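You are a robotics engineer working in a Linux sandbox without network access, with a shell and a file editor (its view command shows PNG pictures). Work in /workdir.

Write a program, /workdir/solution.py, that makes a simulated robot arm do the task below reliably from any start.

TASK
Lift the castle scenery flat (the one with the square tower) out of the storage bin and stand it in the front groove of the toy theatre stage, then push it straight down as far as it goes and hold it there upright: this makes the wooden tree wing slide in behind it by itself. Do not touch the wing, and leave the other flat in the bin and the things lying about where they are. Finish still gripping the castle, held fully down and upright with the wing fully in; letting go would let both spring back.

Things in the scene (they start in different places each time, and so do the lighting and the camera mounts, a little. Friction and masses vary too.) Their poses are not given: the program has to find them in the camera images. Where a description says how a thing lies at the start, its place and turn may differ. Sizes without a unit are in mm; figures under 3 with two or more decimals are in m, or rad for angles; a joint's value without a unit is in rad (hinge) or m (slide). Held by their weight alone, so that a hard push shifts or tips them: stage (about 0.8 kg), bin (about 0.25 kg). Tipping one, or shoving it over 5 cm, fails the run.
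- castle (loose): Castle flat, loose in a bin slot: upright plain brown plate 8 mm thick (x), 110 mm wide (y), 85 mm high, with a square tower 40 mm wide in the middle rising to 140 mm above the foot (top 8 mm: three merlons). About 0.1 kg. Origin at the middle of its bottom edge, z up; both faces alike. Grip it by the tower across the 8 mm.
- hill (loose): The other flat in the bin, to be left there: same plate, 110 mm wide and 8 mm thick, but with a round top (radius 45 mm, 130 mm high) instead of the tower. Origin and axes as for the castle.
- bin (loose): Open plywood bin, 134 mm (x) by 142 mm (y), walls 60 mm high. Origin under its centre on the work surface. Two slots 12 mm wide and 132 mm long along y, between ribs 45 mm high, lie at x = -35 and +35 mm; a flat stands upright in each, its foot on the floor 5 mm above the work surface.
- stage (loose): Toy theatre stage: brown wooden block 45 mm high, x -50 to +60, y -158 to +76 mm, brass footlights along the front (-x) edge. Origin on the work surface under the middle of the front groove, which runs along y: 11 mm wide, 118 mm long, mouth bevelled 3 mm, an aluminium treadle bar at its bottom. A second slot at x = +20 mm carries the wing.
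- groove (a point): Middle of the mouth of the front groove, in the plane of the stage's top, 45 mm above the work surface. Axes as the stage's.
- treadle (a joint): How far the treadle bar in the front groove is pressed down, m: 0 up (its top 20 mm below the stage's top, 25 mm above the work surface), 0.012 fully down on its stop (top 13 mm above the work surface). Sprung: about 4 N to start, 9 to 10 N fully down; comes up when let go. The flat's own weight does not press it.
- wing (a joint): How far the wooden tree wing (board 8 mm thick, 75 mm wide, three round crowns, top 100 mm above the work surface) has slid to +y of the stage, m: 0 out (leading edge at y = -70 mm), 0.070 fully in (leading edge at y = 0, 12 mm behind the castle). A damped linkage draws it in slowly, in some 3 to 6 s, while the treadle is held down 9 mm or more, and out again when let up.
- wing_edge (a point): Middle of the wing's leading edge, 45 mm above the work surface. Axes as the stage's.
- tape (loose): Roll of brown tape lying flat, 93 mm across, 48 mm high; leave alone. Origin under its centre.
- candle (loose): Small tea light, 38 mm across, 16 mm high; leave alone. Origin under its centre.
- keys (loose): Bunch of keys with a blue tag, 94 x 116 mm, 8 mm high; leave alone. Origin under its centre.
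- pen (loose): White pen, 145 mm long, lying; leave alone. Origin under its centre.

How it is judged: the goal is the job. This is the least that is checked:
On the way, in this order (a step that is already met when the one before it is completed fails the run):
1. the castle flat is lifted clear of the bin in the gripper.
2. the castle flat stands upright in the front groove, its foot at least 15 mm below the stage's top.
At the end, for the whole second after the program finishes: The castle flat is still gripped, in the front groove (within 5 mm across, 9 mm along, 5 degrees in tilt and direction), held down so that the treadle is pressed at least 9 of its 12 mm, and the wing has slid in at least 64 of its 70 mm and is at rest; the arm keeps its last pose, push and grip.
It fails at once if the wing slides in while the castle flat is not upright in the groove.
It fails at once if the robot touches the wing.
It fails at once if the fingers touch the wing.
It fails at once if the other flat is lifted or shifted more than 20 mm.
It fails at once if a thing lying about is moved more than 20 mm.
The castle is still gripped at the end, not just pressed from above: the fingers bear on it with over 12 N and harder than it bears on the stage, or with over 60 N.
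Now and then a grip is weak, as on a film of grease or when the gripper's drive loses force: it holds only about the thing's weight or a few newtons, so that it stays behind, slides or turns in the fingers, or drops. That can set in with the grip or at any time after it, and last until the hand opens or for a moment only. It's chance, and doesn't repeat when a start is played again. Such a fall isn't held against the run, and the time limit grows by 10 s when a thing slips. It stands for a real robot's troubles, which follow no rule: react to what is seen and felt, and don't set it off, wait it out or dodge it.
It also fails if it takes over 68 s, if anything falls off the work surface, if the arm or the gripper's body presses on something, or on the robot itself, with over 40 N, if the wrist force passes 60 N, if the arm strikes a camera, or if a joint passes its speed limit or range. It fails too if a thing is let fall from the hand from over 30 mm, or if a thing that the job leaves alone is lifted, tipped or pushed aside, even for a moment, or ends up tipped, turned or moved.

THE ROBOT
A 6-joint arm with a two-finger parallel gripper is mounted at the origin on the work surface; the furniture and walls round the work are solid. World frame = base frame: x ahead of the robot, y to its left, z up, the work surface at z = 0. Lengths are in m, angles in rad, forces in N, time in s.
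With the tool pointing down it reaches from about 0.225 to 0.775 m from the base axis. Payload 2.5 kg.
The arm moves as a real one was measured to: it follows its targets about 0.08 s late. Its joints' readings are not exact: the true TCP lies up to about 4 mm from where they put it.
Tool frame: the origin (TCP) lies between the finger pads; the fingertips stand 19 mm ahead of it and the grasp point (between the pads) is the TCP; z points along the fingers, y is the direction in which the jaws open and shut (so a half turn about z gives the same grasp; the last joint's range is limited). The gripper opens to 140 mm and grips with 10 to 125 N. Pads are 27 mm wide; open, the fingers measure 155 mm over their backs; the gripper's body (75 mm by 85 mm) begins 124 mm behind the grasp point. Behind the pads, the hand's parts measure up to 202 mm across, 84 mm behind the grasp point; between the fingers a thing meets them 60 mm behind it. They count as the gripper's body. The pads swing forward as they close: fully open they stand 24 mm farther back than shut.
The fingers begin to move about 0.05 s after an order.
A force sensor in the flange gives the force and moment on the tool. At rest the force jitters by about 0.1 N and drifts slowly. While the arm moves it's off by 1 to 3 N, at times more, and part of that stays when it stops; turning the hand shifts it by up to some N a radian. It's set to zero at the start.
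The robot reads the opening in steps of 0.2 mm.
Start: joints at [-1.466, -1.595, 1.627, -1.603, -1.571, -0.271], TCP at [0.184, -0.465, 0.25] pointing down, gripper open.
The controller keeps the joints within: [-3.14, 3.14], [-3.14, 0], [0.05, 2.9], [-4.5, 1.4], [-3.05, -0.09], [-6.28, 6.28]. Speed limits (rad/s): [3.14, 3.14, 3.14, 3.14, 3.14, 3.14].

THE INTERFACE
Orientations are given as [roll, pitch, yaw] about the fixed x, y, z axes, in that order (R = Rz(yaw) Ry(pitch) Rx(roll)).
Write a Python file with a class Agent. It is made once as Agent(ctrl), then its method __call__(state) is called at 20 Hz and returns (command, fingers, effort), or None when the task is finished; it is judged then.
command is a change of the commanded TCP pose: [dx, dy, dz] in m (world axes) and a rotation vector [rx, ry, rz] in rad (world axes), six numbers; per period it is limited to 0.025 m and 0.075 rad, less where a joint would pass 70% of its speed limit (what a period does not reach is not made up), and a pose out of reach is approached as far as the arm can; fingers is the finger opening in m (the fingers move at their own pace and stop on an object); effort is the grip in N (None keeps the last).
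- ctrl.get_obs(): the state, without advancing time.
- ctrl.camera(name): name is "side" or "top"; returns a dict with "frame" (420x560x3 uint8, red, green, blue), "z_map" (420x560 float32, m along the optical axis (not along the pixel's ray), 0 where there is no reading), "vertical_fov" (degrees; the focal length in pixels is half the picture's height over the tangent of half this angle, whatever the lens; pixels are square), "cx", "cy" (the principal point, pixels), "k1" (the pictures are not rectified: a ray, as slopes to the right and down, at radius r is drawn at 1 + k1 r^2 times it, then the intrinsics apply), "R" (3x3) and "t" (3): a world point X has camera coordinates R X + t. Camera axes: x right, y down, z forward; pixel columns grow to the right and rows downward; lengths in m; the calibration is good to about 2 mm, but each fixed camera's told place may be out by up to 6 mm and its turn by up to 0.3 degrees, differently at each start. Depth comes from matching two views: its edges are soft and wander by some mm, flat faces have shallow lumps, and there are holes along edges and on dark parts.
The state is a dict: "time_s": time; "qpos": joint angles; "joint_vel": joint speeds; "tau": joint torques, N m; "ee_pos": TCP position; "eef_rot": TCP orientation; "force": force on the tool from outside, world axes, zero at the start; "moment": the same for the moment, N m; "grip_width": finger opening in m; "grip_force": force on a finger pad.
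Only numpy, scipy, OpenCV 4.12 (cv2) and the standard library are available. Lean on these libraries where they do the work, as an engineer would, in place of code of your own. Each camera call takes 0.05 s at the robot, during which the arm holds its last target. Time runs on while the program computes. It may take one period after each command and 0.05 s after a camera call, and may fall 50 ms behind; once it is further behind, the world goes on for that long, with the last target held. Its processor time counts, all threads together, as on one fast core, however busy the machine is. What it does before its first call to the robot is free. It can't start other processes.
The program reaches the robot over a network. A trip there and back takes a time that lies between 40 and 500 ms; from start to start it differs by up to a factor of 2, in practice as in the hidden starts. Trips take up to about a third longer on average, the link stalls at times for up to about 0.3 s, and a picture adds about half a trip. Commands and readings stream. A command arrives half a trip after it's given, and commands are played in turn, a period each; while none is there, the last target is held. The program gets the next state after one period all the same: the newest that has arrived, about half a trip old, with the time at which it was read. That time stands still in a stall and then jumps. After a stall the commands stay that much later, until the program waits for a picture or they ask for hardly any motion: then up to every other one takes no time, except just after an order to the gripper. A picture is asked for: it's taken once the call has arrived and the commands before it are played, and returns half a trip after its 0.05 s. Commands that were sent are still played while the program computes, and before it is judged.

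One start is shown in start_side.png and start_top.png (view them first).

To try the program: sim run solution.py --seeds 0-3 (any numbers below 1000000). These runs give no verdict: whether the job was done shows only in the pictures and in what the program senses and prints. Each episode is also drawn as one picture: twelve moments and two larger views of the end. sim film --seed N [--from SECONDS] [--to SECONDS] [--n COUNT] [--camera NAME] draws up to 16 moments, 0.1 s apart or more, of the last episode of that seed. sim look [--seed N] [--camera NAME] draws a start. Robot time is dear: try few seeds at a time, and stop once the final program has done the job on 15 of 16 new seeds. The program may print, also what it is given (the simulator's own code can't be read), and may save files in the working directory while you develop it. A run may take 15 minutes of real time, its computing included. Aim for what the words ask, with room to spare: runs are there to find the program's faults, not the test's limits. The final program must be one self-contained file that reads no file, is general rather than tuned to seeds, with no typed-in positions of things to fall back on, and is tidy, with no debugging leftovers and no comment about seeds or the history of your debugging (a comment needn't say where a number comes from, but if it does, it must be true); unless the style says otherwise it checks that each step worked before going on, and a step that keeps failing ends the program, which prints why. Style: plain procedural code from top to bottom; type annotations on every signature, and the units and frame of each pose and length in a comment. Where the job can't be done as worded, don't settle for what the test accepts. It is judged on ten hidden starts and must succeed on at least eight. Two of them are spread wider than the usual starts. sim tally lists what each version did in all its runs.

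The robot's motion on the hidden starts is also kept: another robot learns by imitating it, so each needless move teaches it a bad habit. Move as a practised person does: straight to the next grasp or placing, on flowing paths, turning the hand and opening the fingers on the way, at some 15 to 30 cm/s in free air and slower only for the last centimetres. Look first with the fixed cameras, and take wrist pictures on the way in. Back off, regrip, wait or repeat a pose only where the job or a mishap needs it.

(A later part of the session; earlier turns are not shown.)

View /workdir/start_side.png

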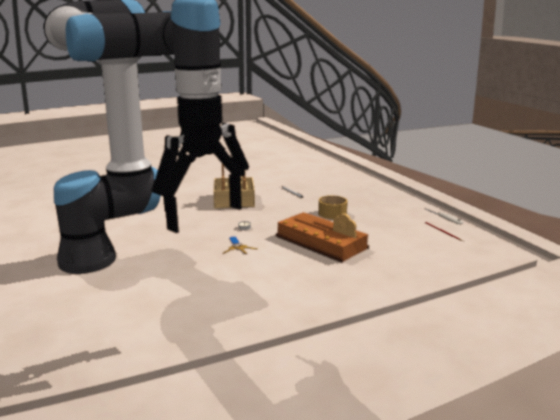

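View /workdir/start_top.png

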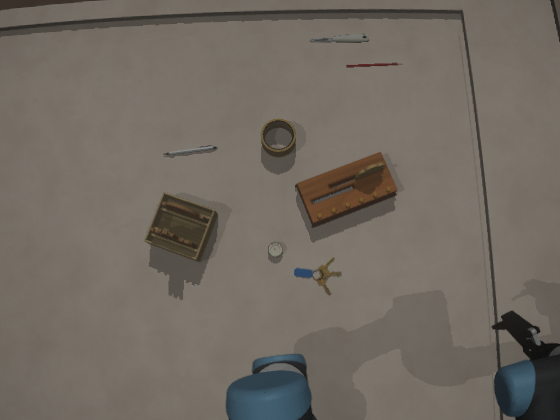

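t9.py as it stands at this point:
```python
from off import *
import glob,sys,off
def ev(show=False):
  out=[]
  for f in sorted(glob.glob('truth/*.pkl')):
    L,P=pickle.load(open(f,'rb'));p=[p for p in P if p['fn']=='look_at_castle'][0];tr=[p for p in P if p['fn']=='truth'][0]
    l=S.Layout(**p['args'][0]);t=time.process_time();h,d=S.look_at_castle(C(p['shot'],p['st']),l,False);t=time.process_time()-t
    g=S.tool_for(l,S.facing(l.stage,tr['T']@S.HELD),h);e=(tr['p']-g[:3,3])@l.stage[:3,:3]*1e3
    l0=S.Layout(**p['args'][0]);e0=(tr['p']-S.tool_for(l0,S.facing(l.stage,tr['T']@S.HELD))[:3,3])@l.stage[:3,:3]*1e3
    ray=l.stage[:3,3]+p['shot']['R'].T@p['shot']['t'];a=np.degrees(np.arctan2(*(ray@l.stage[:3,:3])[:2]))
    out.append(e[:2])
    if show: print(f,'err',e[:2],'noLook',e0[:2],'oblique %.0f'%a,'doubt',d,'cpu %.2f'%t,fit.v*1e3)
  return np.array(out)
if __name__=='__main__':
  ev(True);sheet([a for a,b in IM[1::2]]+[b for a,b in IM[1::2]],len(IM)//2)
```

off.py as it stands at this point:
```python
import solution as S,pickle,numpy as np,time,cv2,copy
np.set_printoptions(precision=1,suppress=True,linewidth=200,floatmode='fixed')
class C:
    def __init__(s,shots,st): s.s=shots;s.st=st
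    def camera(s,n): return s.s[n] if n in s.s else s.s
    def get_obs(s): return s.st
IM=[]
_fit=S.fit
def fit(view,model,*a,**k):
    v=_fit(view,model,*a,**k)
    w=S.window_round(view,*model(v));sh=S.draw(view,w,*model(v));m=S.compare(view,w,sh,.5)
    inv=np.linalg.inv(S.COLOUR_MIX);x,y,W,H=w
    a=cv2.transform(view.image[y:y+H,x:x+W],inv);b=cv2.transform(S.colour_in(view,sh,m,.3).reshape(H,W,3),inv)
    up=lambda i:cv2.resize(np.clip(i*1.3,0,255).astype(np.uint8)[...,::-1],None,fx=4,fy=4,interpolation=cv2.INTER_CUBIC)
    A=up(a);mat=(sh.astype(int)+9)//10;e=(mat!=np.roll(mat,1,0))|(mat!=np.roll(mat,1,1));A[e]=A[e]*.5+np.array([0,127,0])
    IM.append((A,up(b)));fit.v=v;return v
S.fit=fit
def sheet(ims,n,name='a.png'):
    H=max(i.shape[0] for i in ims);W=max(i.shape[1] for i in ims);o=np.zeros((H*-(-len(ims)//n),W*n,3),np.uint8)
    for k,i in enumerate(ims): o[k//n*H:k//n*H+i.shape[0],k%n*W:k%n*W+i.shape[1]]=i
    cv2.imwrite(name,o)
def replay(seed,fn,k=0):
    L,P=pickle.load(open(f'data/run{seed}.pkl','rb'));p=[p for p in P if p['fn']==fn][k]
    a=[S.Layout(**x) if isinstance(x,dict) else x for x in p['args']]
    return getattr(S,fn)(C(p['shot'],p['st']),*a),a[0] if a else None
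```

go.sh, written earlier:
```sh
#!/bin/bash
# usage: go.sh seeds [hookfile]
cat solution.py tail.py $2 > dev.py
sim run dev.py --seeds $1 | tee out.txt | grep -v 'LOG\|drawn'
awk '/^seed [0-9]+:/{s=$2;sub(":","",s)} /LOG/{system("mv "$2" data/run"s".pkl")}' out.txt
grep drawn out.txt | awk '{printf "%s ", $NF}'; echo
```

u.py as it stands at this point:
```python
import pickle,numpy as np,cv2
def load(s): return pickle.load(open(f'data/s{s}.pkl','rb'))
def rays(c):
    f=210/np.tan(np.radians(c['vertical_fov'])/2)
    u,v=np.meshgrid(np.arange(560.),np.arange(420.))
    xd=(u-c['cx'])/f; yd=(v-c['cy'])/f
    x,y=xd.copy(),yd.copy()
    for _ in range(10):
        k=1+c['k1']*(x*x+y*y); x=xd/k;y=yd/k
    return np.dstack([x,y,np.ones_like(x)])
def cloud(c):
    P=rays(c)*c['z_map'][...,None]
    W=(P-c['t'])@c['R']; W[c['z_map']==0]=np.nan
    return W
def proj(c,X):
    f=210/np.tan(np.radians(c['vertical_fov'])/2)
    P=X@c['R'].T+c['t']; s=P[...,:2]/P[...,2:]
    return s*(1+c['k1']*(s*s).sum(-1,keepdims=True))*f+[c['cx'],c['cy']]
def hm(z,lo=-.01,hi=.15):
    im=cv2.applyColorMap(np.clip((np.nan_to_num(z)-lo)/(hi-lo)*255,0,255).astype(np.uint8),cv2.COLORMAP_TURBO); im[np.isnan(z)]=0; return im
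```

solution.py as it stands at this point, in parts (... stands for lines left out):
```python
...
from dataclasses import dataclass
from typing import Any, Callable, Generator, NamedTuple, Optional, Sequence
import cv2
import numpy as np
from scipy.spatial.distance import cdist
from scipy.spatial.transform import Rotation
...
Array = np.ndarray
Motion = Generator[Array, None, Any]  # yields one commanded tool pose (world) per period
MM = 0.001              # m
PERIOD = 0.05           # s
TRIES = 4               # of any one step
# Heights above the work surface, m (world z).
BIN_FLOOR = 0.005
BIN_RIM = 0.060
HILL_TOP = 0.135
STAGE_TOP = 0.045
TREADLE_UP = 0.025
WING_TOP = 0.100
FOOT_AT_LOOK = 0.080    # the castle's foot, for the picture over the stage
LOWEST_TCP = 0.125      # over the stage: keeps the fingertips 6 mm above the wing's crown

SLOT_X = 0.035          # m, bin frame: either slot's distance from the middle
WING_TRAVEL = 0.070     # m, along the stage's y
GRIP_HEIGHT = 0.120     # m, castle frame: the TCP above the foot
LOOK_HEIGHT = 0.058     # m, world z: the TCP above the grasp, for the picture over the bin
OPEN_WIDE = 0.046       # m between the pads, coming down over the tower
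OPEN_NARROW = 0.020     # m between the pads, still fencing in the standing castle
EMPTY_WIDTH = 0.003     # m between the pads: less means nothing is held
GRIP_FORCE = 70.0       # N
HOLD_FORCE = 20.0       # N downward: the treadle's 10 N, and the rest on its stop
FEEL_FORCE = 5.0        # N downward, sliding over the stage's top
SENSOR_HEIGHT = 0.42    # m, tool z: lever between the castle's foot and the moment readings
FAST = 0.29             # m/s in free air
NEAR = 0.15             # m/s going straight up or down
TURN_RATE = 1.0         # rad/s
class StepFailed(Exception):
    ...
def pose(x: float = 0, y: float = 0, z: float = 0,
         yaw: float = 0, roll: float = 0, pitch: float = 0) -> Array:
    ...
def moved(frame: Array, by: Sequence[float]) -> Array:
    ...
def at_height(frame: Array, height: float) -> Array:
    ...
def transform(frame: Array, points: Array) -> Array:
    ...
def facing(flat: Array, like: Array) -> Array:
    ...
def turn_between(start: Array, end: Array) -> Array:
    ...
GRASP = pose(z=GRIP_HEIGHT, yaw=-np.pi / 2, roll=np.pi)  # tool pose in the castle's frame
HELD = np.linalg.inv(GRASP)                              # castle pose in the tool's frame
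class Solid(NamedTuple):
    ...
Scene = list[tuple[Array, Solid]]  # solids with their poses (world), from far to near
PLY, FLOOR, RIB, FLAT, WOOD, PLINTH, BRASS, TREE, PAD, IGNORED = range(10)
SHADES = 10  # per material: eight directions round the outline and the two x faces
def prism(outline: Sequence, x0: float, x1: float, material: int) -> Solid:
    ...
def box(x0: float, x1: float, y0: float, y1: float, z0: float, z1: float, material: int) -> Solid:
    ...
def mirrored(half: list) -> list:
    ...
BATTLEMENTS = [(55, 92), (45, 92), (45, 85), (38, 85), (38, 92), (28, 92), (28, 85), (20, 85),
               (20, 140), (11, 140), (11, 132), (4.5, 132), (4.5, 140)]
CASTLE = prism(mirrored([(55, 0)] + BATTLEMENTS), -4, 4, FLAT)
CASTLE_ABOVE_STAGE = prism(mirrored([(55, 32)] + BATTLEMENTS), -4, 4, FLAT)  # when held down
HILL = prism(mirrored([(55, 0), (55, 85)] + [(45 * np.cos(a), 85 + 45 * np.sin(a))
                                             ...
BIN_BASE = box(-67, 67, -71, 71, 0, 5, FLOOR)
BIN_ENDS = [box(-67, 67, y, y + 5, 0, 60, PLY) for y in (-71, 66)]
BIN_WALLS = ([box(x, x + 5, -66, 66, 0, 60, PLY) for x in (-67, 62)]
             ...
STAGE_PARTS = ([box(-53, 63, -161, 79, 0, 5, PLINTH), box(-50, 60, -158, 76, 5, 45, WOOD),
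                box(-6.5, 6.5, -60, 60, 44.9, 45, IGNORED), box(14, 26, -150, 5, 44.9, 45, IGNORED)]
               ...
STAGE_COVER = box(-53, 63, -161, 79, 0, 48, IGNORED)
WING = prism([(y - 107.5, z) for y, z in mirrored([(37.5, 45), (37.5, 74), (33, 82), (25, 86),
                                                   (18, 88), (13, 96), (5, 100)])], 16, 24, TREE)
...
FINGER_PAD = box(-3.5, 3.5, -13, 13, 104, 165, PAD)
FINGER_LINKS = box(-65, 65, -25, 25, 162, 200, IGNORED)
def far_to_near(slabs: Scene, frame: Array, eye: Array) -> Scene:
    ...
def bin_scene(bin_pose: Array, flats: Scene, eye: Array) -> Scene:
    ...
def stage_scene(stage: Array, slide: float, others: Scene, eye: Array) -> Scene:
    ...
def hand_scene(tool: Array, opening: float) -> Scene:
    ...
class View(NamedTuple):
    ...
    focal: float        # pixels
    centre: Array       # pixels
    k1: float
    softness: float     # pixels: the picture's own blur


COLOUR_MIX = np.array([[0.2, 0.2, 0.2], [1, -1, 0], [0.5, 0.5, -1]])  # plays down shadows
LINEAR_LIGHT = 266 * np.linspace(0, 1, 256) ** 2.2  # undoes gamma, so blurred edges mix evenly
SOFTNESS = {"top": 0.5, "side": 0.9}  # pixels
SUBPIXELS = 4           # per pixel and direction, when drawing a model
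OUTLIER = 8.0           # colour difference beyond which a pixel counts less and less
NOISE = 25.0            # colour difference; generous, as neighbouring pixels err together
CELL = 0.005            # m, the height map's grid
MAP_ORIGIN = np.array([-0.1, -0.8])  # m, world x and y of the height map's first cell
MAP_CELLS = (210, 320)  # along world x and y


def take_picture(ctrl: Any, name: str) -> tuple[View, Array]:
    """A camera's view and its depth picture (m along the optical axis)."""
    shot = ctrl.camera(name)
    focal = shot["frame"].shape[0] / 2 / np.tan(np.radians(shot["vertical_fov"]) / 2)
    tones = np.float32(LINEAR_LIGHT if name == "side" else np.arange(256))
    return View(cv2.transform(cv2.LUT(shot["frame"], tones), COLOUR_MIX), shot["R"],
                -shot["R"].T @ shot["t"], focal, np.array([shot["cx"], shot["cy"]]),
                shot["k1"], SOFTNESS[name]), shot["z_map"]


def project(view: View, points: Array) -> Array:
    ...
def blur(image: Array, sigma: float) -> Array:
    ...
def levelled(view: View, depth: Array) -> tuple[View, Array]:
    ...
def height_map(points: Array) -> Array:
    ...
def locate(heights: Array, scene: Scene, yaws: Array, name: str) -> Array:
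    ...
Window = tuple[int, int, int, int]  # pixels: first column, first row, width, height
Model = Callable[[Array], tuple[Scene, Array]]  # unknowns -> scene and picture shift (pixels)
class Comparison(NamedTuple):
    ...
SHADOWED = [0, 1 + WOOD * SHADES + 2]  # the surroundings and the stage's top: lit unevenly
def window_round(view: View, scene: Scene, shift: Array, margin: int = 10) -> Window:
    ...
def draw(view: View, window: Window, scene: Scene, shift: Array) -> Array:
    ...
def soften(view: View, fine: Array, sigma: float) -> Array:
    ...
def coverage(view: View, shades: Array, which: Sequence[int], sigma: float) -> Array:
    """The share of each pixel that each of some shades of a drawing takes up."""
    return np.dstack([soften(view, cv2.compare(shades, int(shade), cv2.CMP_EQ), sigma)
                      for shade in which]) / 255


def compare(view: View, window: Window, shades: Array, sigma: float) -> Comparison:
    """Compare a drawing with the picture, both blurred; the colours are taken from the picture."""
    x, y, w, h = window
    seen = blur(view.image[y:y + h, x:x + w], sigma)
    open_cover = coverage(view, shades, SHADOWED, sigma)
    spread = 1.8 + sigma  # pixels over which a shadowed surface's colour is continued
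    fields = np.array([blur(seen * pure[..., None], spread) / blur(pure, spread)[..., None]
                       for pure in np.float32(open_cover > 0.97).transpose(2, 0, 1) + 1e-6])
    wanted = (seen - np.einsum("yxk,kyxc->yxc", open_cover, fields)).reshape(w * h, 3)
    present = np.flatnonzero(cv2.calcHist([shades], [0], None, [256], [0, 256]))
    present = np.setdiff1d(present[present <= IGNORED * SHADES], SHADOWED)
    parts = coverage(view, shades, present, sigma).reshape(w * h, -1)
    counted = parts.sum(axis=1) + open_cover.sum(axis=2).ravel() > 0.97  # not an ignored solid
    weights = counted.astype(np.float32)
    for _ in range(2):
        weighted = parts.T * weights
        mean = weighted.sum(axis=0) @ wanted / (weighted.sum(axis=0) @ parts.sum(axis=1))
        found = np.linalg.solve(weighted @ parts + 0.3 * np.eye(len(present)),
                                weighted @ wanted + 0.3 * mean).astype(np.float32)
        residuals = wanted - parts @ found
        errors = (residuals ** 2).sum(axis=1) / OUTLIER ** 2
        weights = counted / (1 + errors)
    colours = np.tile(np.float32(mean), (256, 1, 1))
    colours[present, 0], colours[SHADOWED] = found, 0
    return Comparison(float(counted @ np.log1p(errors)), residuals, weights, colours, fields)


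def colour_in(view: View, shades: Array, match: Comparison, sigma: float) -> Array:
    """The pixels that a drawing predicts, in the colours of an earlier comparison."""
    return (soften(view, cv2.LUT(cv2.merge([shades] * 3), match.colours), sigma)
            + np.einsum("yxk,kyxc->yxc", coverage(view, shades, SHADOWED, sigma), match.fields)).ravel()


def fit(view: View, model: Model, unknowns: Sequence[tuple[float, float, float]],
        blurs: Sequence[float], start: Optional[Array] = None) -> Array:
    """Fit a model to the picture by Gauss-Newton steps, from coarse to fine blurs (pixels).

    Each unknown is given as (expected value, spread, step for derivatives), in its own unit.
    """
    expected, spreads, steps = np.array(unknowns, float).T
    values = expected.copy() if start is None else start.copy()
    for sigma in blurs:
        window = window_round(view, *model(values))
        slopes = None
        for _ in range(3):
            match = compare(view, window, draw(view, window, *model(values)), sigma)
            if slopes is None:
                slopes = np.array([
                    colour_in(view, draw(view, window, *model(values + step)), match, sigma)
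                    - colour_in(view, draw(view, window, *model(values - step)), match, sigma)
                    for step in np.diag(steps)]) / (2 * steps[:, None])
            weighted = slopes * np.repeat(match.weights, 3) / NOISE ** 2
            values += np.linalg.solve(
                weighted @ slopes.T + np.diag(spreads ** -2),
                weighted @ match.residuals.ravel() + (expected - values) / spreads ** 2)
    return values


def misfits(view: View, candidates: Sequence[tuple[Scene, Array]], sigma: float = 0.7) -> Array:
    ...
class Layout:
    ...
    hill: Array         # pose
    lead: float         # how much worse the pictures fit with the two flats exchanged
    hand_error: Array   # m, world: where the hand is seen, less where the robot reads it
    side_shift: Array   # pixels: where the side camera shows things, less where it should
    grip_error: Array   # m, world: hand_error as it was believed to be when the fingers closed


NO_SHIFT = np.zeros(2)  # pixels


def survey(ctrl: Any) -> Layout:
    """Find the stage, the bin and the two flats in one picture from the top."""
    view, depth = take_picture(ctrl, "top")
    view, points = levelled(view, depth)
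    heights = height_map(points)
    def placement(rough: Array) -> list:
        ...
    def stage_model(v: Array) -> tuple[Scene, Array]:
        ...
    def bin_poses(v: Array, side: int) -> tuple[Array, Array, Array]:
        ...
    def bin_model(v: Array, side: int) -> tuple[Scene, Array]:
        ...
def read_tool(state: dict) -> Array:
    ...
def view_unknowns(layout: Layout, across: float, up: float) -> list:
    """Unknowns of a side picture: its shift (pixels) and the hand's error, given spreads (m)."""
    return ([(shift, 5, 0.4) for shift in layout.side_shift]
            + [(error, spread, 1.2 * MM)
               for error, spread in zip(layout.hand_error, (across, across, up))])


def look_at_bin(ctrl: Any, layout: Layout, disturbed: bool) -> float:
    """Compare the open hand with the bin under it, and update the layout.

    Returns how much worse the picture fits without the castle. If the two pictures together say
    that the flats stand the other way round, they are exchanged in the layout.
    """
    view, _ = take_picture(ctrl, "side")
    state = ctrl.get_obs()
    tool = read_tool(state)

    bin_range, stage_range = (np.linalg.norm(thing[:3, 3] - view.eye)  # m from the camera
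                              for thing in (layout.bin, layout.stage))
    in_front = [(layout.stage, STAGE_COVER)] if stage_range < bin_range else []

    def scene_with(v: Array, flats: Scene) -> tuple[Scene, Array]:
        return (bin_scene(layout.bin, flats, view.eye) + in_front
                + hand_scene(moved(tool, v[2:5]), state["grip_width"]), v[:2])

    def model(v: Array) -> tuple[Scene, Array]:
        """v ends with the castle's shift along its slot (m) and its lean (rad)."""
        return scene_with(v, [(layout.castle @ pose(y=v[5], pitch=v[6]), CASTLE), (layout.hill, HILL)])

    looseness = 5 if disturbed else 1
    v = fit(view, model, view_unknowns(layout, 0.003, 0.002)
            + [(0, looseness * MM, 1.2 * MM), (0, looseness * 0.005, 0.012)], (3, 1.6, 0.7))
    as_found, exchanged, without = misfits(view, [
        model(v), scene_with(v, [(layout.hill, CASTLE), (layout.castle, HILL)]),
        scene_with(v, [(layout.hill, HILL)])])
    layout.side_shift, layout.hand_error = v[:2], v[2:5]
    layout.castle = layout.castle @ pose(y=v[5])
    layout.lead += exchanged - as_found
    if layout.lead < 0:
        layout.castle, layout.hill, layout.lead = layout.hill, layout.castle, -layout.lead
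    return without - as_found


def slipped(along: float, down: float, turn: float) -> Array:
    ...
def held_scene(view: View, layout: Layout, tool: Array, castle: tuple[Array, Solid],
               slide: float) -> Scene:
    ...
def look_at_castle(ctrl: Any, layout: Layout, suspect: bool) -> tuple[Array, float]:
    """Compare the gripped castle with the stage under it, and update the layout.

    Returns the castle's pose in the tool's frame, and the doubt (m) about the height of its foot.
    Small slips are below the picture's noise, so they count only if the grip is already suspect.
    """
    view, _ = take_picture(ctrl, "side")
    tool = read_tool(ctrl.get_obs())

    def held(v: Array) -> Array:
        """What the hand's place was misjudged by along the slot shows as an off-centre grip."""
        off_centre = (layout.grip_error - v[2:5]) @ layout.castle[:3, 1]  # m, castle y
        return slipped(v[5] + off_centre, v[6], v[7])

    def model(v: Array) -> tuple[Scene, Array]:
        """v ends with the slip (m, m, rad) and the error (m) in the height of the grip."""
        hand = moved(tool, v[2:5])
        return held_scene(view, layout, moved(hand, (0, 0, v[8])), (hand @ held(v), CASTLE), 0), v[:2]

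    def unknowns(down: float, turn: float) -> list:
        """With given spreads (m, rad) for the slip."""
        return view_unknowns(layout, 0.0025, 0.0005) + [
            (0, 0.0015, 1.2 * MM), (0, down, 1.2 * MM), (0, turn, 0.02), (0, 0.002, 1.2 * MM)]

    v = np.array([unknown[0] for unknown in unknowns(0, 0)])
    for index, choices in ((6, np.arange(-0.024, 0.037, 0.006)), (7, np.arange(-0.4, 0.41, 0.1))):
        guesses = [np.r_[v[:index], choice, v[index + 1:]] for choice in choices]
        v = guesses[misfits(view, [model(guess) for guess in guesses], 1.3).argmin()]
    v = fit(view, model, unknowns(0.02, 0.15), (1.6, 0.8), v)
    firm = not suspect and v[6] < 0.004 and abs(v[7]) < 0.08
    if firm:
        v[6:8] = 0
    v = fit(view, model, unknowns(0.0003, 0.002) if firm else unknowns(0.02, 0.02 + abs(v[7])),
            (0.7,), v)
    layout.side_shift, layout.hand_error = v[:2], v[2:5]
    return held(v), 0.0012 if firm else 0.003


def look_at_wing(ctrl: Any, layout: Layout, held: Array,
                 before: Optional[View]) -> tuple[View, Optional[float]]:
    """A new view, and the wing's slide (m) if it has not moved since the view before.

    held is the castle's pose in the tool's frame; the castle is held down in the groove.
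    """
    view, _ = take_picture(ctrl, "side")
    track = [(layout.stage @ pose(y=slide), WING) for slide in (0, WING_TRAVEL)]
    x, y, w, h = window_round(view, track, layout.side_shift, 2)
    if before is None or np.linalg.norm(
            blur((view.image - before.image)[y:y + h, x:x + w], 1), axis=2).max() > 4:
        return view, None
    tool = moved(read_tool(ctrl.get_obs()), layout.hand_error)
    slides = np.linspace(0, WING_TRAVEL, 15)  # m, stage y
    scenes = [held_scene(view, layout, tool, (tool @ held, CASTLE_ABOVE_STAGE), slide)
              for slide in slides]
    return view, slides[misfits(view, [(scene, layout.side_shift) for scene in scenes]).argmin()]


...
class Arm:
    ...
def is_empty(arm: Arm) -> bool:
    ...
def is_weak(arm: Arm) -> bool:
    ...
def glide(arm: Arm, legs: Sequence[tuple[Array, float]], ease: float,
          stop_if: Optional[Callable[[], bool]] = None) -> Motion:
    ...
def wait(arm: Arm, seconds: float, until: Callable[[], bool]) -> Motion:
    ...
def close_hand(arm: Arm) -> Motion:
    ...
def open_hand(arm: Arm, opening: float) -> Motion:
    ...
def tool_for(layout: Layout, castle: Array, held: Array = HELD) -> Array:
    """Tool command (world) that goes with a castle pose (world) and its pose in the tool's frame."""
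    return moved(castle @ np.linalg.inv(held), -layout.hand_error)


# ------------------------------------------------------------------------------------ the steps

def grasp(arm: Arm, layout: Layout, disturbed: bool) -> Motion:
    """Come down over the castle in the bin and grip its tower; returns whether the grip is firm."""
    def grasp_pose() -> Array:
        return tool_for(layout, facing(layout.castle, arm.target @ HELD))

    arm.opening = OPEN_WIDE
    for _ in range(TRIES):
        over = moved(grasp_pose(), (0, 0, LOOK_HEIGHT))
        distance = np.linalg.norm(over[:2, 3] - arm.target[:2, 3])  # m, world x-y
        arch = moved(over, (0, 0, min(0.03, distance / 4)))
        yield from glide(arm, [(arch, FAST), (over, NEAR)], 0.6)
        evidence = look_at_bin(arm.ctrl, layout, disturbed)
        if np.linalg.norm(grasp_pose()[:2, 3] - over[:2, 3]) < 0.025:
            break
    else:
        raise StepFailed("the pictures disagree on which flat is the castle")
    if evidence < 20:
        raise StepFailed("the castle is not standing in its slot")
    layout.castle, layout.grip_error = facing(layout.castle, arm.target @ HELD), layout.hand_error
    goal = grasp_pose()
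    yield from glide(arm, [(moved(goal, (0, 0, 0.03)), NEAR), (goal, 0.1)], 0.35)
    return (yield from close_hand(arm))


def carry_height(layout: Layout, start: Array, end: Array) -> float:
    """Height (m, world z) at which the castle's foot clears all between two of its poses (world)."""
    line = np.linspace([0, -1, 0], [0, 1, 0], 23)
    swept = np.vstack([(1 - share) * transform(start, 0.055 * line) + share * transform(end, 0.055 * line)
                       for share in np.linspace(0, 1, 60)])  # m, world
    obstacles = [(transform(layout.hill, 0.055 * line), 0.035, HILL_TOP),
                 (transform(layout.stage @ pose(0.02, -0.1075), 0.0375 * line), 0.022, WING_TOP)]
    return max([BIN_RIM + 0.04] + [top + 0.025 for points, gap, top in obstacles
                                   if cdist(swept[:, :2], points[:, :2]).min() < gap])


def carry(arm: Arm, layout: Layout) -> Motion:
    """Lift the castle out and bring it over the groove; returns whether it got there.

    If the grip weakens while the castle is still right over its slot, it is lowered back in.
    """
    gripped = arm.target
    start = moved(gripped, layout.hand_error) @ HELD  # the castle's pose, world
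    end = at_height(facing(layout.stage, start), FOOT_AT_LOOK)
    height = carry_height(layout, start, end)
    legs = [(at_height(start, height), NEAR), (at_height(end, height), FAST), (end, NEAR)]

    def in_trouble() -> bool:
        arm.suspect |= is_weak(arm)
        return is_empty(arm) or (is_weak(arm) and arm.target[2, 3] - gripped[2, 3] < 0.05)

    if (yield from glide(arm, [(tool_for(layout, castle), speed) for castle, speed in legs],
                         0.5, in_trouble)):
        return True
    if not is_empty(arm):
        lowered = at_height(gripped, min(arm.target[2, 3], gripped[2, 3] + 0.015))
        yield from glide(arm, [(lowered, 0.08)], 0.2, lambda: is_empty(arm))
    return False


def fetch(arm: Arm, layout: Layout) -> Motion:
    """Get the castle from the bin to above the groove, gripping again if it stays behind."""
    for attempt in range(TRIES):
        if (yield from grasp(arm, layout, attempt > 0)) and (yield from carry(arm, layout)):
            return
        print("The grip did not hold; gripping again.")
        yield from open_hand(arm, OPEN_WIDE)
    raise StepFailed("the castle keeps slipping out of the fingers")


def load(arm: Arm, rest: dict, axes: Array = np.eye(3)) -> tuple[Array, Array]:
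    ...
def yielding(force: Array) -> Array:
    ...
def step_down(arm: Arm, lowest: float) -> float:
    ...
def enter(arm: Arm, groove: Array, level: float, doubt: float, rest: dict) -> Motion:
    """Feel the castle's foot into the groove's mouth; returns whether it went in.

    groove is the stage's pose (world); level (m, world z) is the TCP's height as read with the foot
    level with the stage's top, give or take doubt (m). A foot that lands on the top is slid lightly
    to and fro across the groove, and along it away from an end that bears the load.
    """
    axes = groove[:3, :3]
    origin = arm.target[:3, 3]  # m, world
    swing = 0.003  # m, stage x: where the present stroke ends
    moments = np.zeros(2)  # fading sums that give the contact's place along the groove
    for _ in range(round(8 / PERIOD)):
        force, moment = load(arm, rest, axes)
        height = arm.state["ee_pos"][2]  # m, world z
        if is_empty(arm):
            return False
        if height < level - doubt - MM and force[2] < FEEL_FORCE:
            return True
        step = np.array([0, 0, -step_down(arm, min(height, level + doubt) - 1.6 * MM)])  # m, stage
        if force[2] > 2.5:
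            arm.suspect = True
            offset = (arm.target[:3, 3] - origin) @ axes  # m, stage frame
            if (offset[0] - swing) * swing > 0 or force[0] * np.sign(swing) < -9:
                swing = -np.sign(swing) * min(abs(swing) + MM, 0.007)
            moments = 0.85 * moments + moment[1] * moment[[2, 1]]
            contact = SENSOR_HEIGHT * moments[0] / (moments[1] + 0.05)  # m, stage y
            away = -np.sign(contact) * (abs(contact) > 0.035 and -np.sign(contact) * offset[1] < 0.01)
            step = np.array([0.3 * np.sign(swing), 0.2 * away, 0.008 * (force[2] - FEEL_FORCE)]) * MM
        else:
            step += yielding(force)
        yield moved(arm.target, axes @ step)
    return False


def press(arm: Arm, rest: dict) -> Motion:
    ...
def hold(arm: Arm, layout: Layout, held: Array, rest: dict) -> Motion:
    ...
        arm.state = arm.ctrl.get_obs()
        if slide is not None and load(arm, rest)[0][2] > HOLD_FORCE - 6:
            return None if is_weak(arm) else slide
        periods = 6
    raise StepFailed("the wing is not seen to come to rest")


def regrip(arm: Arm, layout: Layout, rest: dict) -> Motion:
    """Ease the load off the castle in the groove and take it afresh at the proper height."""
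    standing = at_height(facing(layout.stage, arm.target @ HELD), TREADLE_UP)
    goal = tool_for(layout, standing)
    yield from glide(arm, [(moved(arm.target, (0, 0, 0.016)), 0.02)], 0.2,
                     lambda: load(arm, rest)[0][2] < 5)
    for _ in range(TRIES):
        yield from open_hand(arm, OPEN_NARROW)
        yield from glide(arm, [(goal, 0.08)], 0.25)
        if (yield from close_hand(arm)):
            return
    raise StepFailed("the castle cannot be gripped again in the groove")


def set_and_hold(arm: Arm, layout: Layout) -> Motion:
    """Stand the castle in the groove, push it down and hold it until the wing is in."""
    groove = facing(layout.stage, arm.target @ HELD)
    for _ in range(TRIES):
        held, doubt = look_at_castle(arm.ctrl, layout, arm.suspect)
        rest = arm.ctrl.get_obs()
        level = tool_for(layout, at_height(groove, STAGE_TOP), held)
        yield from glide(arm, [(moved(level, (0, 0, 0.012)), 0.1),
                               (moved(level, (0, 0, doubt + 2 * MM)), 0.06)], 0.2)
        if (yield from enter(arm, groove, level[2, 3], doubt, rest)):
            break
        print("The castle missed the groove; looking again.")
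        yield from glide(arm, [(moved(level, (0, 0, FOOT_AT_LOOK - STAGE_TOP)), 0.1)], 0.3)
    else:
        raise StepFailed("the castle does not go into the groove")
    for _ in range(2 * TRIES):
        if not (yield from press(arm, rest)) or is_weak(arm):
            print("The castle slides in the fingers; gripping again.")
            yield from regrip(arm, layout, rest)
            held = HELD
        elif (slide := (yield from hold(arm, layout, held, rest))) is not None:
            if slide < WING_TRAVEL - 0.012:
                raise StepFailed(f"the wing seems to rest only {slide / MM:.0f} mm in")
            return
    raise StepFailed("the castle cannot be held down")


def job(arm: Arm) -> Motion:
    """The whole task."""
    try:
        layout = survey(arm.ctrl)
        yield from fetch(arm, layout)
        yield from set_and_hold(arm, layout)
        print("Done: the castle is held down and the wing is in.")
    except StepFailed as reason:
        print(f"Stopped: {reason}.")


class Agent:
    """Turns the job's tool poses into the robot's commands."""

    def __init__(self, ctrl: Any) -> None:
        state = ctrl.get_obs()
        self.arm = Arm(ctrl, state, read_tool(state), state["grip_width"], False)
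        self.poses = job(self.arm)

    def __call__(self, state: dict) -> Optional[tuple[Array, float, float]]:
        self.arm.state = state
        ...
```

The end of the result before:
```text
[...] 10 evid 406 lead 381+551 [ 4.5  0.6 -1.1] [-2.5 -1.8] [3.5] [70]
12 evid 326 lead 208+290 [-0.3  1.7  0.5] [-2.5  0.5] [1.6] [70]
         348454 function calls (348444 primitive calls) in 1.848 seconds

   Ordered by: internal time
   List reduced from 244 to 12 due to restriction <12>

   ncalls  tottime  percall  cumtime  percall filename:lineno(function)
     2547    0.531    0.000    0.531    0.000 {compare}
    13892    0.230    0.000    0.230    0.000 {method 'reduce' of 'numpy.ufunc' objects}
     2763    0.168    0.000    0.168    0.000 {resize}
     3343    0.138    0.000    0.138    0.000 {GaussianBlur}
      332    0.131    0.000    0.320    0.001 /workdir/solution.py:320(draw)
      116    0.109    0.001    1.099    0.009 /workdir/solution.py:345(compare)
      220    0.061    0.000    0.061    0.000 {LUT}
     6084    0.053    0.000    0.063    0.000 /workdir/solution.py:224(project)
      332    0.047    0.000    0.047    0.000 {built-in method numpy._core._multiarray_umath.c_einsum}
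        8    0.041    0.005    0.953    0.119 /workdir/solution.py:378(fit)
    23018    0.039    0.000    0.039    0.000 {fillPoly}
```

```bash
cd /workdir; python3 - <<'E'
s=open('solution.py').read()
def rep(a,b):
    global s
    assert s.count(a)==1,a
    s=s.replace(a,b)
def between(a,b,new):
    global s
    i=s.index(a);j=s.index(b,i);s=s[:i]+new+s[j:]
rep('''    return np.dstack([soften(view, cv2.compare(shades, int(shade), cv2.CMP_EQ), sigma)
                      for shade in which]) / 255''','''    return np.array([soften(view, (shades == int(shade)).view(np.uint8) * np.uint8(255), sigma)
                     for shade in which]) / 255''')
rep('"""The share of each pixel that each of some shades of a drawing takes up."""','"""For each of some shades of a drawing, the share of each pixel that it takes up."""')
rep("np.float32(open_cover > 0.97).transpose(2, 0, 1) + 1e-6","np.float32(open_cover > 0.97) + 1e-6")
s=s.replace('"yxk,kyxc->yxc"','"kyx,kyxc->yxc"')
between("    parts = coverage(","    colours = np.tile",'''    parts = coverage(view, shades, present, sigma).reshape(-1, w * h)
    counted = parts.sum(axis=0) + open_cover.sum(axis=0).ravel() > 0.97  # not an ignored solid
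    weights = counted.astype(np.float32)
    for _ in range(2):
        weighted = parts * weights
        normal, right = weighted @ parts.T, weighted @ wanted
        mean = right.sum(axis=0) / normal.sum()
        found = np.linalg.solve(normal + 0.3 * np.eye(len(present)), right + 0.3 * mean)
        residuals = wanted - parts.T @ np.float32(found)
        errors = np.einsum("pc,pc->p", residuals, residuals) / OUTLIER ** 2
        weights = counted / (1 + errors)
''')
rep("axis=2).max() > 4:","axis=2).max() > 5:")
rep("FOOT_AT_LOOK = 0.080","FOOT_AT_LOOK = 0.085")
between("    return max([BIN_RIM + 0.04]","def carry(arm",'''    tops = [top for points, gap, top in obstacles if cdist(swept[:, :2], points[:, :2]).min() < gap]
    return max([BIN_RIM] + tops) + 0.04  # the castle can slide this far before it leaves the pads


''')
rep("np.arange(-0.024, 0.037, 0.006)), (7, np.arange(-0.4, 0.41, 0.1)))","np.arange(-0.012, 0.037, 0.006)), (7, np.arange(-0.3, 0.31, 0.1)))")
rep("(1.6, 0.8), v)","(1.4,), v)")
rep("""            (0.7,), v)
""","""            (0.7,) if firm else (1, 0.7), v)
""")
rep("return held(v), 0.0012 if firm else 0.003","return held(v), 0.0012 if firm else 0.003 + max(-v[6], 0)")
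rep("def look_at_wing(",'''def look_at_groove(ctrl: Any, layout: Layout) -> bool:
    """Whether the castle stands in the groove, under the hand that lost it."""
    view, _ = take_picture(ctrl, "side")
    state = ctrl.get_obs()
    hand = hand_scene(moved(read_tool(state), layout.hand_error), state["grip_width"])
    leaning = [[(layout.stage @ pose(z=TREADLE_UP, pitch=lean) @ pose(z=-0.012), CASTLE_ABOVE_STAGE)]
               for lean in np.linspace(-0.18, 0.18, 7)]
    without, *standing = misfits(view, [(stage_scene(layout.stage, 0, castle, view.eye) + hand,
                                         layout.side_shift) for castle in [[]] + leaning])
    return without - min(standing) > EVIDENCE


def look_at_wing(''')
s=s.replace("layout.stage @ pose(z=TREADLE_UP, pitch=lean) @ pose(z=-0.012), CASTLE_ABOVE_STAGE","layout.stage @ pose(z=TREADLE_UP, pitch=lean), CASTLE_ABOVE_STAGE")
rep("NO_SHIFT = np.zeros(2)  # pixels","NO_SHIFT = np.zeros(2)  # pixels\nEVIDENCE = 120          # how much better a picture must fit with the castle than without it")
rep("def look_at_bin(ctrl: Any, layout: Layout, disturbed: bool) -> float:","def look_at_bin(ctrl: Any, layout: Layout, disturbed: bool) -> bool:")
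rep("Returns how much worse the picture fits without the castle. If","Returns whether the castle stands in its slot. If")
rep("    return without - as_found","    return without - as_found > EVIDENCE")
between("def grasp(","def carry_height",'''def grasp_pose(arm: Arm, layout: Layout) -> Array:
    """Tool command (world) for gripping the castle in the bin, with the least turn of the hand."""
    return tool_for(layout, facing(layout.castle, arm.target @ HELD))


def reach(arm: Arm, layout: Layout, disturbed: bool) -> Motion:
    """Bring the open hand to just above the castle in the bin, and check that it is there."""
    arm.opening = OPEN_WIDE
    for _ in range(TRIES):
        over = moved(grasp_pose(arm, layout), (0, 0, LOOK_HEIGHT))
        distance = np.linalg.norm(over[:2, 3] - arm.target[:2, 3])  # m, world x-y
        arch = moved(over, (0, 0, min(0.03, distance / 4)))
        yield from glide(arm, [(arch, FAST), (over, NEAR)], 0.6)
        present = look_at_bin(arm.ctrl, layout, disturbed)
        if np.linalg.norm(grasp_pose(arm, layout)[:2, 3] - over[:2, 3]) < SLOT_X:
            if not present:
                raise StepFailed("the castle is not standing in its slot")
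            return
    raise StepFailed("the pictures disagree on which flat is the castle")


def grasp(arm: Arm, layout: Layout) -> Motion:
    """Come down over the castle's tower and grip it; returns whether the grip is firm."""
    layout.castle, layout.grip_error = facing(layout.castle, arm.target @ HELD), layout.hand_error
    goal = grasp_pose(arm, layout)
    halfway = at_height(goal, (goal[2, 3] + arm.target[2, 3]) / 2)
    yield from glide(arm, [(halfway, NEAR), (goal, 0.1)], 0.35)
    return (yield from close_hand(arm))


''')
between('''    """Lift the castle out and''','''    gripped = arm.target''','''    """Lift the castle out and bring it over the groove; returns whether the hand got there.

    If the grip weakens while the castle is still right over its slot, it is lowered back in.
    """
''')
between("    def in_trouble()","    if not is_empty(arm):\n        lowered",'''    def in_trouble() -> bool:
        arm.suspect |= is_weak(arm)
        if np.linalg.norm(arm.state["ee_pos"][:2] - end[:2, 3]) < 0.02:  # m: over the groove
            return False
        return is_empty(arm) or (is_weak(arm) and arm.target[2, 3] - gripped[2, 3] < 0.05)

    if (yield from glide(arm, [(tool_for(layout, castle), speed) for castle, speed in legs],
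                         0.5, in_trouble)):
        return True
    if np.linalg.norm(arm.state["ee_pos"][:2] - gripped[:2, 3]) > 0.03:  # m: away from the slot
        raise StepFailed("the castle fell out of the fingers on the way to the stage")
''')
between("    for attempt in range(TRIES):\n        if (yield from grasp","        print(\"The grip did",'''    yield from reach(arm, layout, False)
    for _ in range(TRIES):
        if (yield from grasp(arm, layout)) and (yield from carry(arm, layout)):
            return
''')
rep('''        yield from open_hand(arm, OPEN_WIDE)
    raise StepFailed("the castle keeps''','''        lost = is_empty(arm)
        yield from open_hand(arm, OPEN_WIDE)
        if lost:
            yield from reach(arm, layout, True)
    raise StepFailed("the castle keeps''')
rep("if force[2] > 2.5:","if force[2] > 3:")
between("def regrip(","def job(",'''def regrip(arm: Arm, layout: Layout, rest: dict) -> Motion:
    """Ease any load off the castle in the groove and take it afresh at the proper height."""
    goal = tool_for(layout, at_height(facing(layout.stage, arm.target @ HELD), TREADLE_UP))
    opening = OPEN_WIDE if is_empty(arm) else OPEN_NARROW  # m
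    yield from glide(arm, [(moved(arm.target, (0, 0, 0.016)), 0.02)], 0.2,
                     lambda: load(arm, rest)[0][2] < 5)
    for _ in range(TRIES):
        yield from open_hand(arm, opening)
        yield from glide(arm, [(goal, 0.08)], 0.25)
        if (yield from close_hand(arm)):
            return
    raise StepFailed("the castle cannot be gripped again in the groove")


def stand_in_groove(arm: Arm, layout: Layout) -> Motion:
    """Put the castle's foot into the groove.

    Returns the castle's pose in the tool's frame and a state read in free air.
    """
    groove = facing(layout.stage, arm.target @ HELD)
    for _ in range(TRIES):
        if is_empty(arm):
            if not look_at_groove(arm.ctrl, layout):
                raise StepFailed("the castle fell out of the fingers and is not standing in the groove")
            print("The castle slid out of the fingers into the groove; gripping again.")
            rest = arm.ctrl.get_obs()
            yield from regrip(arm, layout, rest)
            return HELD, rest
        held, doubt = look_at_castle(arm.ctrl, layout, arm.suspect)
        rest = arm.state = arm.ctrl.get_obs()
        level = tool_for(layout, at_height(groove, STAGE_TOP), held)
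        legs = [(moved(level, (0, 0, doubt + 0.010)), 0.1), (moved(level, (0, 0, doubt + 0.002)), 0.06)]
        if is_empty(arm) or not (yield from glide(arm, legs, 0.2, lambda: is_empty(arm))):
            continue
        if (yield from enter(arm, groove, level[2, 3], doubt, rest)):
            return held, rest
        if not is_empty(arm):
            print("The castle missed the groove; looking again.")
            yield from glide(arm, [(moved(level, (0, 0, FOOT_AT_LOOK - STAGE_TOP)), 0.1)], 0.3)
    raise StepFailed("the castle does not go into the groove")


def hold_until_wing_is_in(arm: Arm, layout: Layout, held: Array, rest: dict) -> Motion:
    """Push the castle (pose in the tool's frame) fully down and keep it there, regripping if it slides."""
    for _ in range(2 * TRIES):
        if not (yield from press(arm, rest)) or is_weak(arm):
            print("The castle slides in the fingers; gripping again.")
            yield from regrip(arm, layout, rest)
            held = HELD
        elif (slide := (yield from hold(arm, layout, held, rest))) is not None:
            if slide < WING_TRAVEL - 0.012:
                raise StepFailed(f"the wing seems to rest only {slide / MM:.0f} mm in")
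            return
    raise StepFailed("the castle cannot be held down")


''')
rep("        yield from set_and_hold(arm, layout)\n","        held, rest = yield from stand_in_groove(arm, layout)\n        yield from hold_until_wing_is_in(arm, layout, held, rest)\n")
open('solution.py','w').write(s)
E
OPENBLAS_NUM_THREADS=1 python3 t9.py | cut -c1-110
cat > exp4.py <<'E'

_enter=enter
def enter(arm,groove,level,doubt,rest):
    p0=at_height(arm.target,level+.0035)
    for off in((3,0),(-3,0),(0,7),(0,-7),(-3.5,-7),(0,0)):
        yield from glide(arm,[(at_height(arm.target,level+.0035),.04),(moved(p0,groove[:3,:3]@[off[0]*MM,off[1]*MM,0]),.04)],.15)
        for _ in range(3): yield arm.target
        print(off,'%.2f'%arm.state['time_s']);r=yield from _enter(arm,groove,level,doubt,rest)
    return r
E
./go.sh 13 exp4.py
```

```text
truth/run10.pkl err [1.1 0.7] noLook [ 1.6 -0.1] oblique 17 doubt 0.003 cpu 0.23 [-2279.4 -1912.4     3.4     
truth/run12.pkl err [0.1 1.8] noLook [0.0 1.9] oblique 13 doubt 0.0012 cpu 0.20 [-1698.6   169.3     0.1     3
truth/run4.pkl err [0.0 0.1] noLook [0.1 0.7] oblique 16 doubt 0.0012 cpu 0.17 [223.9 748.1  -0.8   0.6   1.2 
truth/run8.pkl err [-1.0 -0.4] noLook [-3.6  0.8] oblique 35 doubt 0.0012 cpu 0.24 [ 895.7 1736.0    4.3   -2.
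seed 13: ran (32.09 s, 0.73 s of it while the program computed)
  peaks (forces smoothed over 0.04 s; joint_speed as a share of its limit): {'wrist_N': 20.41, 'joint_speed': 0.37}
  printed:
    0.19 survey bin [443.6 134.2] -11 stage [ 622.8 -142.1] -10 lead 171 err [0.0 0.0 0.0] shift [0.0 0.0] cpu 0.36
    3.88 look_at_bin True lead 634 err [0.1 0.4 2.1] shift [-0.0 -0.0] cpu 0.12
    5.28 grasp True Fmax [ 2.1  2.5 10.7] F [0.8 2.4 3.9] M [-1.0 17.2 -0.0] z 123.1 w 5.8 g 68 gmin 0 d [ -0.0  -0.3 -59.8]
    8.72 carry True Fmax [3.5 4.2 4.1] F [ 1.6  1.2 -0.3] M [ 0.9 -0.6 -4.1] z 218.9 w 5.8 g 68 gmin 68 d [ 257.6 -248.9   79.9]
    9.10 look_at_castle doubt 3.0 foot [-4.1 -3.7] roll -1.3 lead 634 err [-0.3  1.1  2.0] shift [0.6 0.4] cpu 0.25
    (3, 0) 10.29
    13.75 enter True Fmax [ 2.6  5.3 10.8] F [1.3 1.5 0.8] M [-6.8  5.2 -2.3] z 162.4 w 5.8 g 68 gmin 68 d [-3.9  1.8 -6.9]
    (-3, 0) 14.29
    16.15 enter True Fmax [2.5 4.5 8.8] F [ 1.7  1.7 -0.7] M [-6.2  0.5 -3.3] z 162.5 w 5.8 g 68 gmin 68 d [ 2.1 -0.2 -7.5]
    (0, 7) 16.79
    18.40 enter True Fmax [2.0 2.6 1.5] F [0.5 2.0 0.0] M [-6.9  1.6 -2.2] z 162.7 w 5.8 g 68 gmin 68 d [ 0.0 -0.2 -7.6]
    (0, -7) 19.24
    20.78 enter True Fmax [2.0 2.5 1.1] F [ 1.8  1.3 -0.7] M [-6.8 -0.2 -4.7] z 162.6 w 5.8 g 68 gmin 68 d [ 0.0 -0.2 -7.7]
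    (-3.5, -7) 21.39
    23.89 enter True Fmax [2.1 4.9 9.4] F [ 0.8  1.6 -0.7] M [-5.8  0.8 -1.8] z 161.6 w 5.8 g 68 gmin 68 d [ 3.0 -0.2 -7.8]
    (0, 0) 24.59
    26.14 enter True Fmax [1.9 2.2 1.6] F [ 1.1  1.8 -0.7] M [-6.3  0.5 -3.5] z 162.7 w 5.8 g 68 gmin 68 d [ 0.0 -0.2 -7.6]
    27.59 press True Fmax [ 1.9  5.3 12.8] F [-0.3  6.1 16.1] M [119.7  76.4  -9.2] z 131.9 w 5.8 g 70 gmin 68 d [ -0.1  -0.5 -30.2]
    30.67 wing 70.0
    30.72 hold 0.07 Fmax [ 1.1  7.0 20.8] F [ 0.8  3.1 17.6] M [ 9.1 30.3 -6.3] z 131.5 w 5.8 g 70 gmin 70 d [-0.8  1.0 -0.0]
    Done: the castle is held down and the wing is in.
1 run
/workdir/pics/film_27_13.png
```

```bash
cd /workdir; cat > t12.py <<'E'
from off import *
import sys
f0=S.fit
for s in(13,10,12,4,8):
    vs=[]
    def f(*a): v=f0(*a);vs.append(v.copy());return v
    S.fit=f;replay(s,'look_at_castle');print(s,*[v*[1,1,1e3,1e3,1e3,1e3,1e3,57,1e3] for v in vs])
sheet([a for a,b in IM[:4]]+[b for a,b in IM[:4]],4)
E
OPENBLAS_NUM_THREADS=1 python3 t12.py
```

View /workdir/a.png

```text
13 [ 0.5  0.2 -0.4  0.7  2.1 -0.6  6.6 -2.5 -0.7] [ 0.6  0.4 -0.3  1.1  2.0 -0.6  3.7 -1.3 -1.0]
10 [-2.2 -1.9  2.5 -0.9 -0.7 -0.4  4.2  0.1 -0.6] [-2.3 -1.9  3.4  0.1 -0.7  1.0  3.3  0.2 -0.8]
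12 [-1.9  0.3  0.4  2.8  0.1  0.9  1.1 -0.4 -0.2] [-1.7  0.2  0.1  3.1  0.1 -0.1  0.0  0.0 -0.3]
4 [ 0.1  0.8 -0.4  1.2  1.3  0.3  2.6 -1.1 -0.1] [ 0.2  0.7 -0.8  0.6  1.2 -0.6  0.0 -0.0 -0.4]
8 [ 1.0  1.8  2.8 -4.8  1.3  0.3 -5.6 -3.2  0.9] [ 0.9  1.7  4.3 -2.4  1.8  0.1 -0.2 -0.0  0.7]
```

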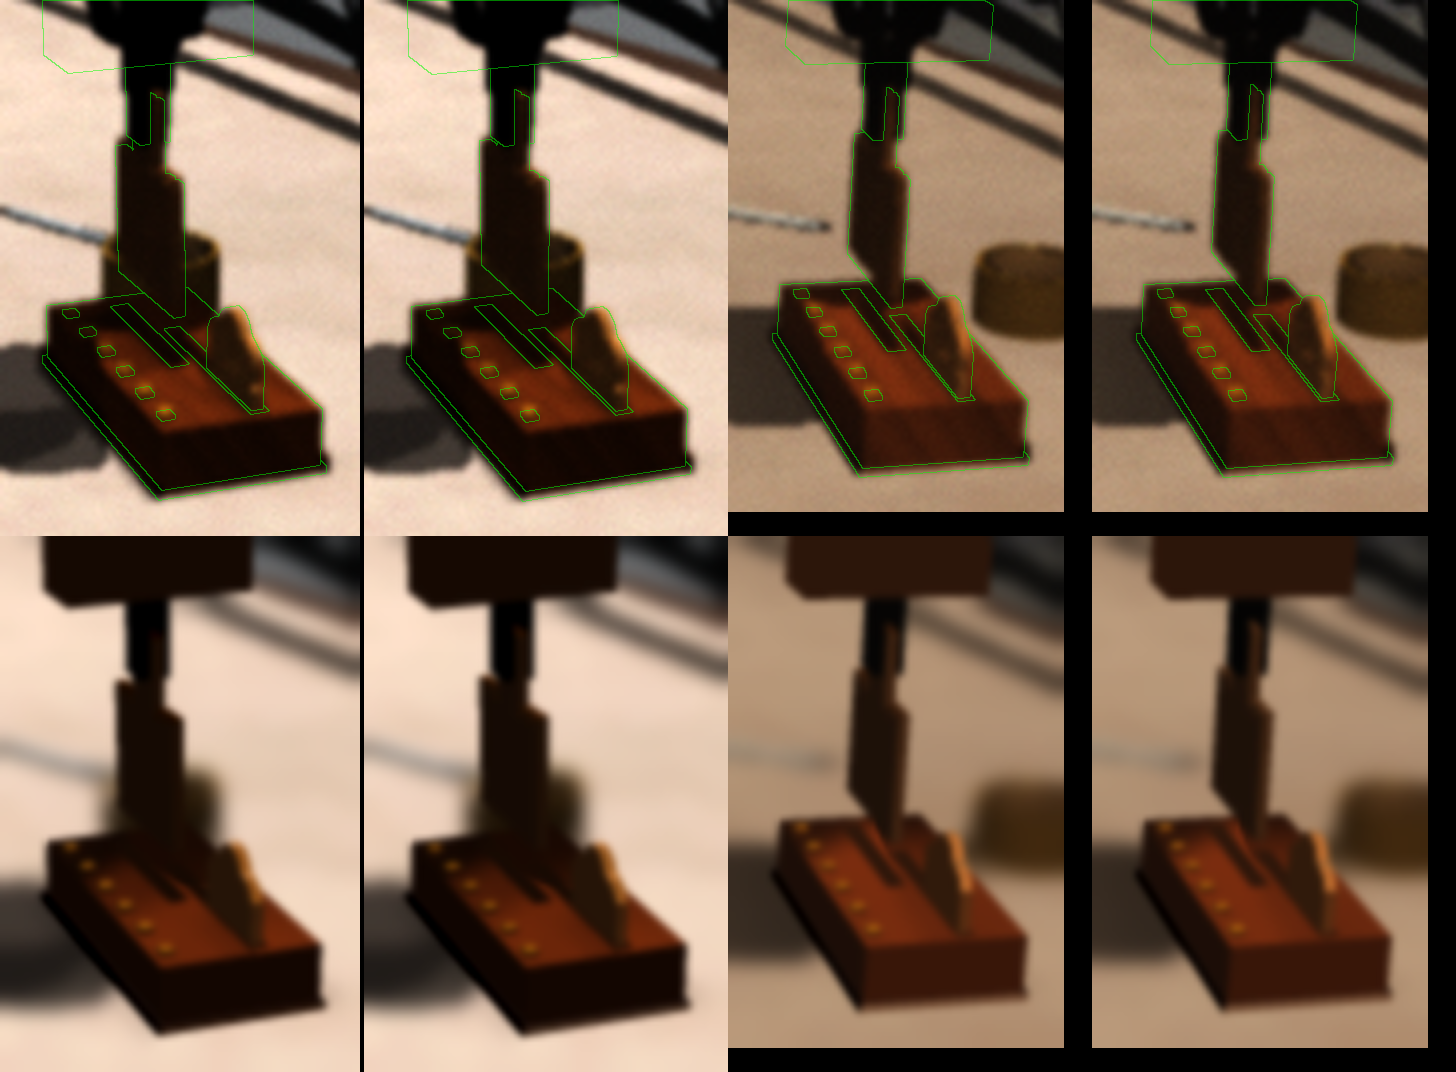

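```bash
cd /workdir; python3 - <<'E'
s=open('solution.py').read()
def rep(a,b):
    global s
    assert s.count(a)==1,a
    s=s.replace(a,b)
rep("""    tones = np.float32(LINEAR_LIGHT if name == "side" else np.arange(256))
""","")
rep('cv2.LUT(shot["frame"], tones)','cv2.LUT(shot["frame"], LINEAR_LIGHT)')
rep("LINEAR_LIGHT = 266 * np.linspace(0, 1, 256) ** 2.2  #","LINEAR_LIGHT = 266 * np.linspace(0, 1, 256, dtype=np.float32) ** 2.2  #")
rep("    weights = counted.astype(np.float32)\n","    emphasis = 38 / (seen[..., 0].ravel() + DARK)  # a difference means more where it is dark\n    weights = counted * emphasis\n")
rep('residuals, residuals) / OUTLIER ** 2\n        weights = counted / (1 + errors)','residuals, residuals) * emphasis / OUTLIER ** 2\n        weights = counted * emphasis / (1 + errors)')
rep("OUTLIER = 8.0 ","DARK = 3\nITER = 3\nRELAX = 1\nOUTLIER = 8.0 ")
rep("        for _ in range(3):\n            match","        for _ in range(ITER):\n            match")
rep("values += np.linalg.solve(","values += RELAX * np.linalg.solve(")
open('solution.py','w').write(s)
E
cat > t12.py <<'E'
from t9 import *
f0=off._fit
for S.DARK,S.ITER,S.RELAX in((3,3,1),(3,4,1.4),(3,8,1),(10,4,1.4),(25,4,1.4),(1,4,1.4)):
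    vs=[]
    def f(*a):
        v=f0(*a)
        if a[3]==(1.4,): vs.append(v.copy())
        return v
    S.fit=f;e=ev();replay(13,'look_at_castle');vs=np.array(vs)
    print(S.DARK,S.ITER,S.RELAX,'across',e[:,0],'along',e[:,1],'slide',vs[:,6]*1e3,'roll',vs[:,7]*57)
S.fit=f0;S.DARK,S.ITER,S.RELAX=3,4,1.4
import pickle;R=pickle.load(open('R.pkl','rb'))
for s in range(12):
    d=pickle.load(open(f'data/s{s}.pkl','rb'));t=time.process_time();l=S.survey(C(d,d['st']));print(s,(l.stage[:2,3]-R[s][0][:2])*1e3,(l.bin[:2,3]-R[s][2][:2])*1e3,(np.linalg.inv(l.bin)@l.castle)[:2,3]*1e3,R[s][1],'%.1f %.0f %.2f'%(R[s][2][3]*1e3,l.lead,time.process_time()-t))
E
OPENBLAS_NUM_THREADS=1 python3 t12.py
```

```text
3 3 1 across [ 1.2  0.1  0.2 -0.5] along [0.1 1.5 0.5 0.6] slide [ 4.6  2.3  2.7 -5.0  1.5] roll [-0.1 -0.7 -0.9 -3.4 -3.3]
3 4 1.4 across [ 0.6 -0.4 -0.1 -0.2] along [-1.1  1.4  0.6 -0.1] slide [ 4.3  2.4  3.4 -4.6  1.6] roll [-0.1  0.3 -1.0 -3.3 -3.6]
3 8 1 across [1.8 0.1 0.1 0.1] along [2.4 3.0 1.0 0.4] slide [ 4.0  2.1  3.7 -4.8  1.5] roll [-0.1 -0.5 -0.8 -3.4 -3.6]
10 4 1.4 across [ 0.7 -0.3  0.0  0.3] along [-0.9  1.3  0.7  0.8] slide [ 4.1  1.8  3.4 -5.2  1.7] roll [ 0.1 -0.4 -0.9 -3.4 -3.2]
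25 4 1.4 across [ 1.5  0.1  0.0 -0.1] along [ 0.1  2.6  0.7 -0.3] slide [ 4.3  1.2  3.4 -5.2  2.2] roll [ 0.6 -0.5 -1.0 -3.2 -2.7]
1 4 1.4 across [ 0.8 -0.8  0.0  0.1] along [0.2 0.0 1.2 0.7] slide [ 4.4  2.8  3.5 -5.0  1.5] roll [ 0.4 -0.3 -0.9 -3.5 -3.6]
0 [ 0.6 -0.9] [-0.1 -0.4] [35.0 -5.5] 1 -5.7 554 0.36
1 [ 1.0 -0.1] [-0.2  0.0] [-35.0  -5.5] -1 -6.0 237 0.34
2 [0.6 0.9] [-0.2  0.4] [35.0  0.6] 1 1.1 268 0.35
3 [ 1.0 -0.0] [0.3 0.2] [35.0  0.7] 1 0.5 434 0.33
4 [-0.4  0.2] [-0.6  0.0] [-35.0   0.4] -1 0.2 378 0.33
5 [0.5 0.0] [0.1 0.0] [35.0  5.2] 1 4.9 283 0.33
6 [ 0.2 -0.9] [ 0.5 -0.2] [35.0  5.1] 1 5.0 340 0.31
7 [ 0.6 -0.6] [ 0.2 -0.1] [-35.0  -0.8] -1 -1.2 410 0.35
8 [ 0.4 -0.4] [-0.3 -0.3] [35.0 -3.8] 1 -3.8 510 0.35
9 [ 0.6 -0.5] [ 0.4 -0.1] [35.0  3.8] 1 3.5 593 0.36
10 [ 0.5 -0.8] [ 0.2 -0.1] [-35.0   5.4] -1 5.4 383 0.36
11 [0.6 0.3] [0.5 0.4] [-35.0  -0.2] -1 0.2 282 0.37
```

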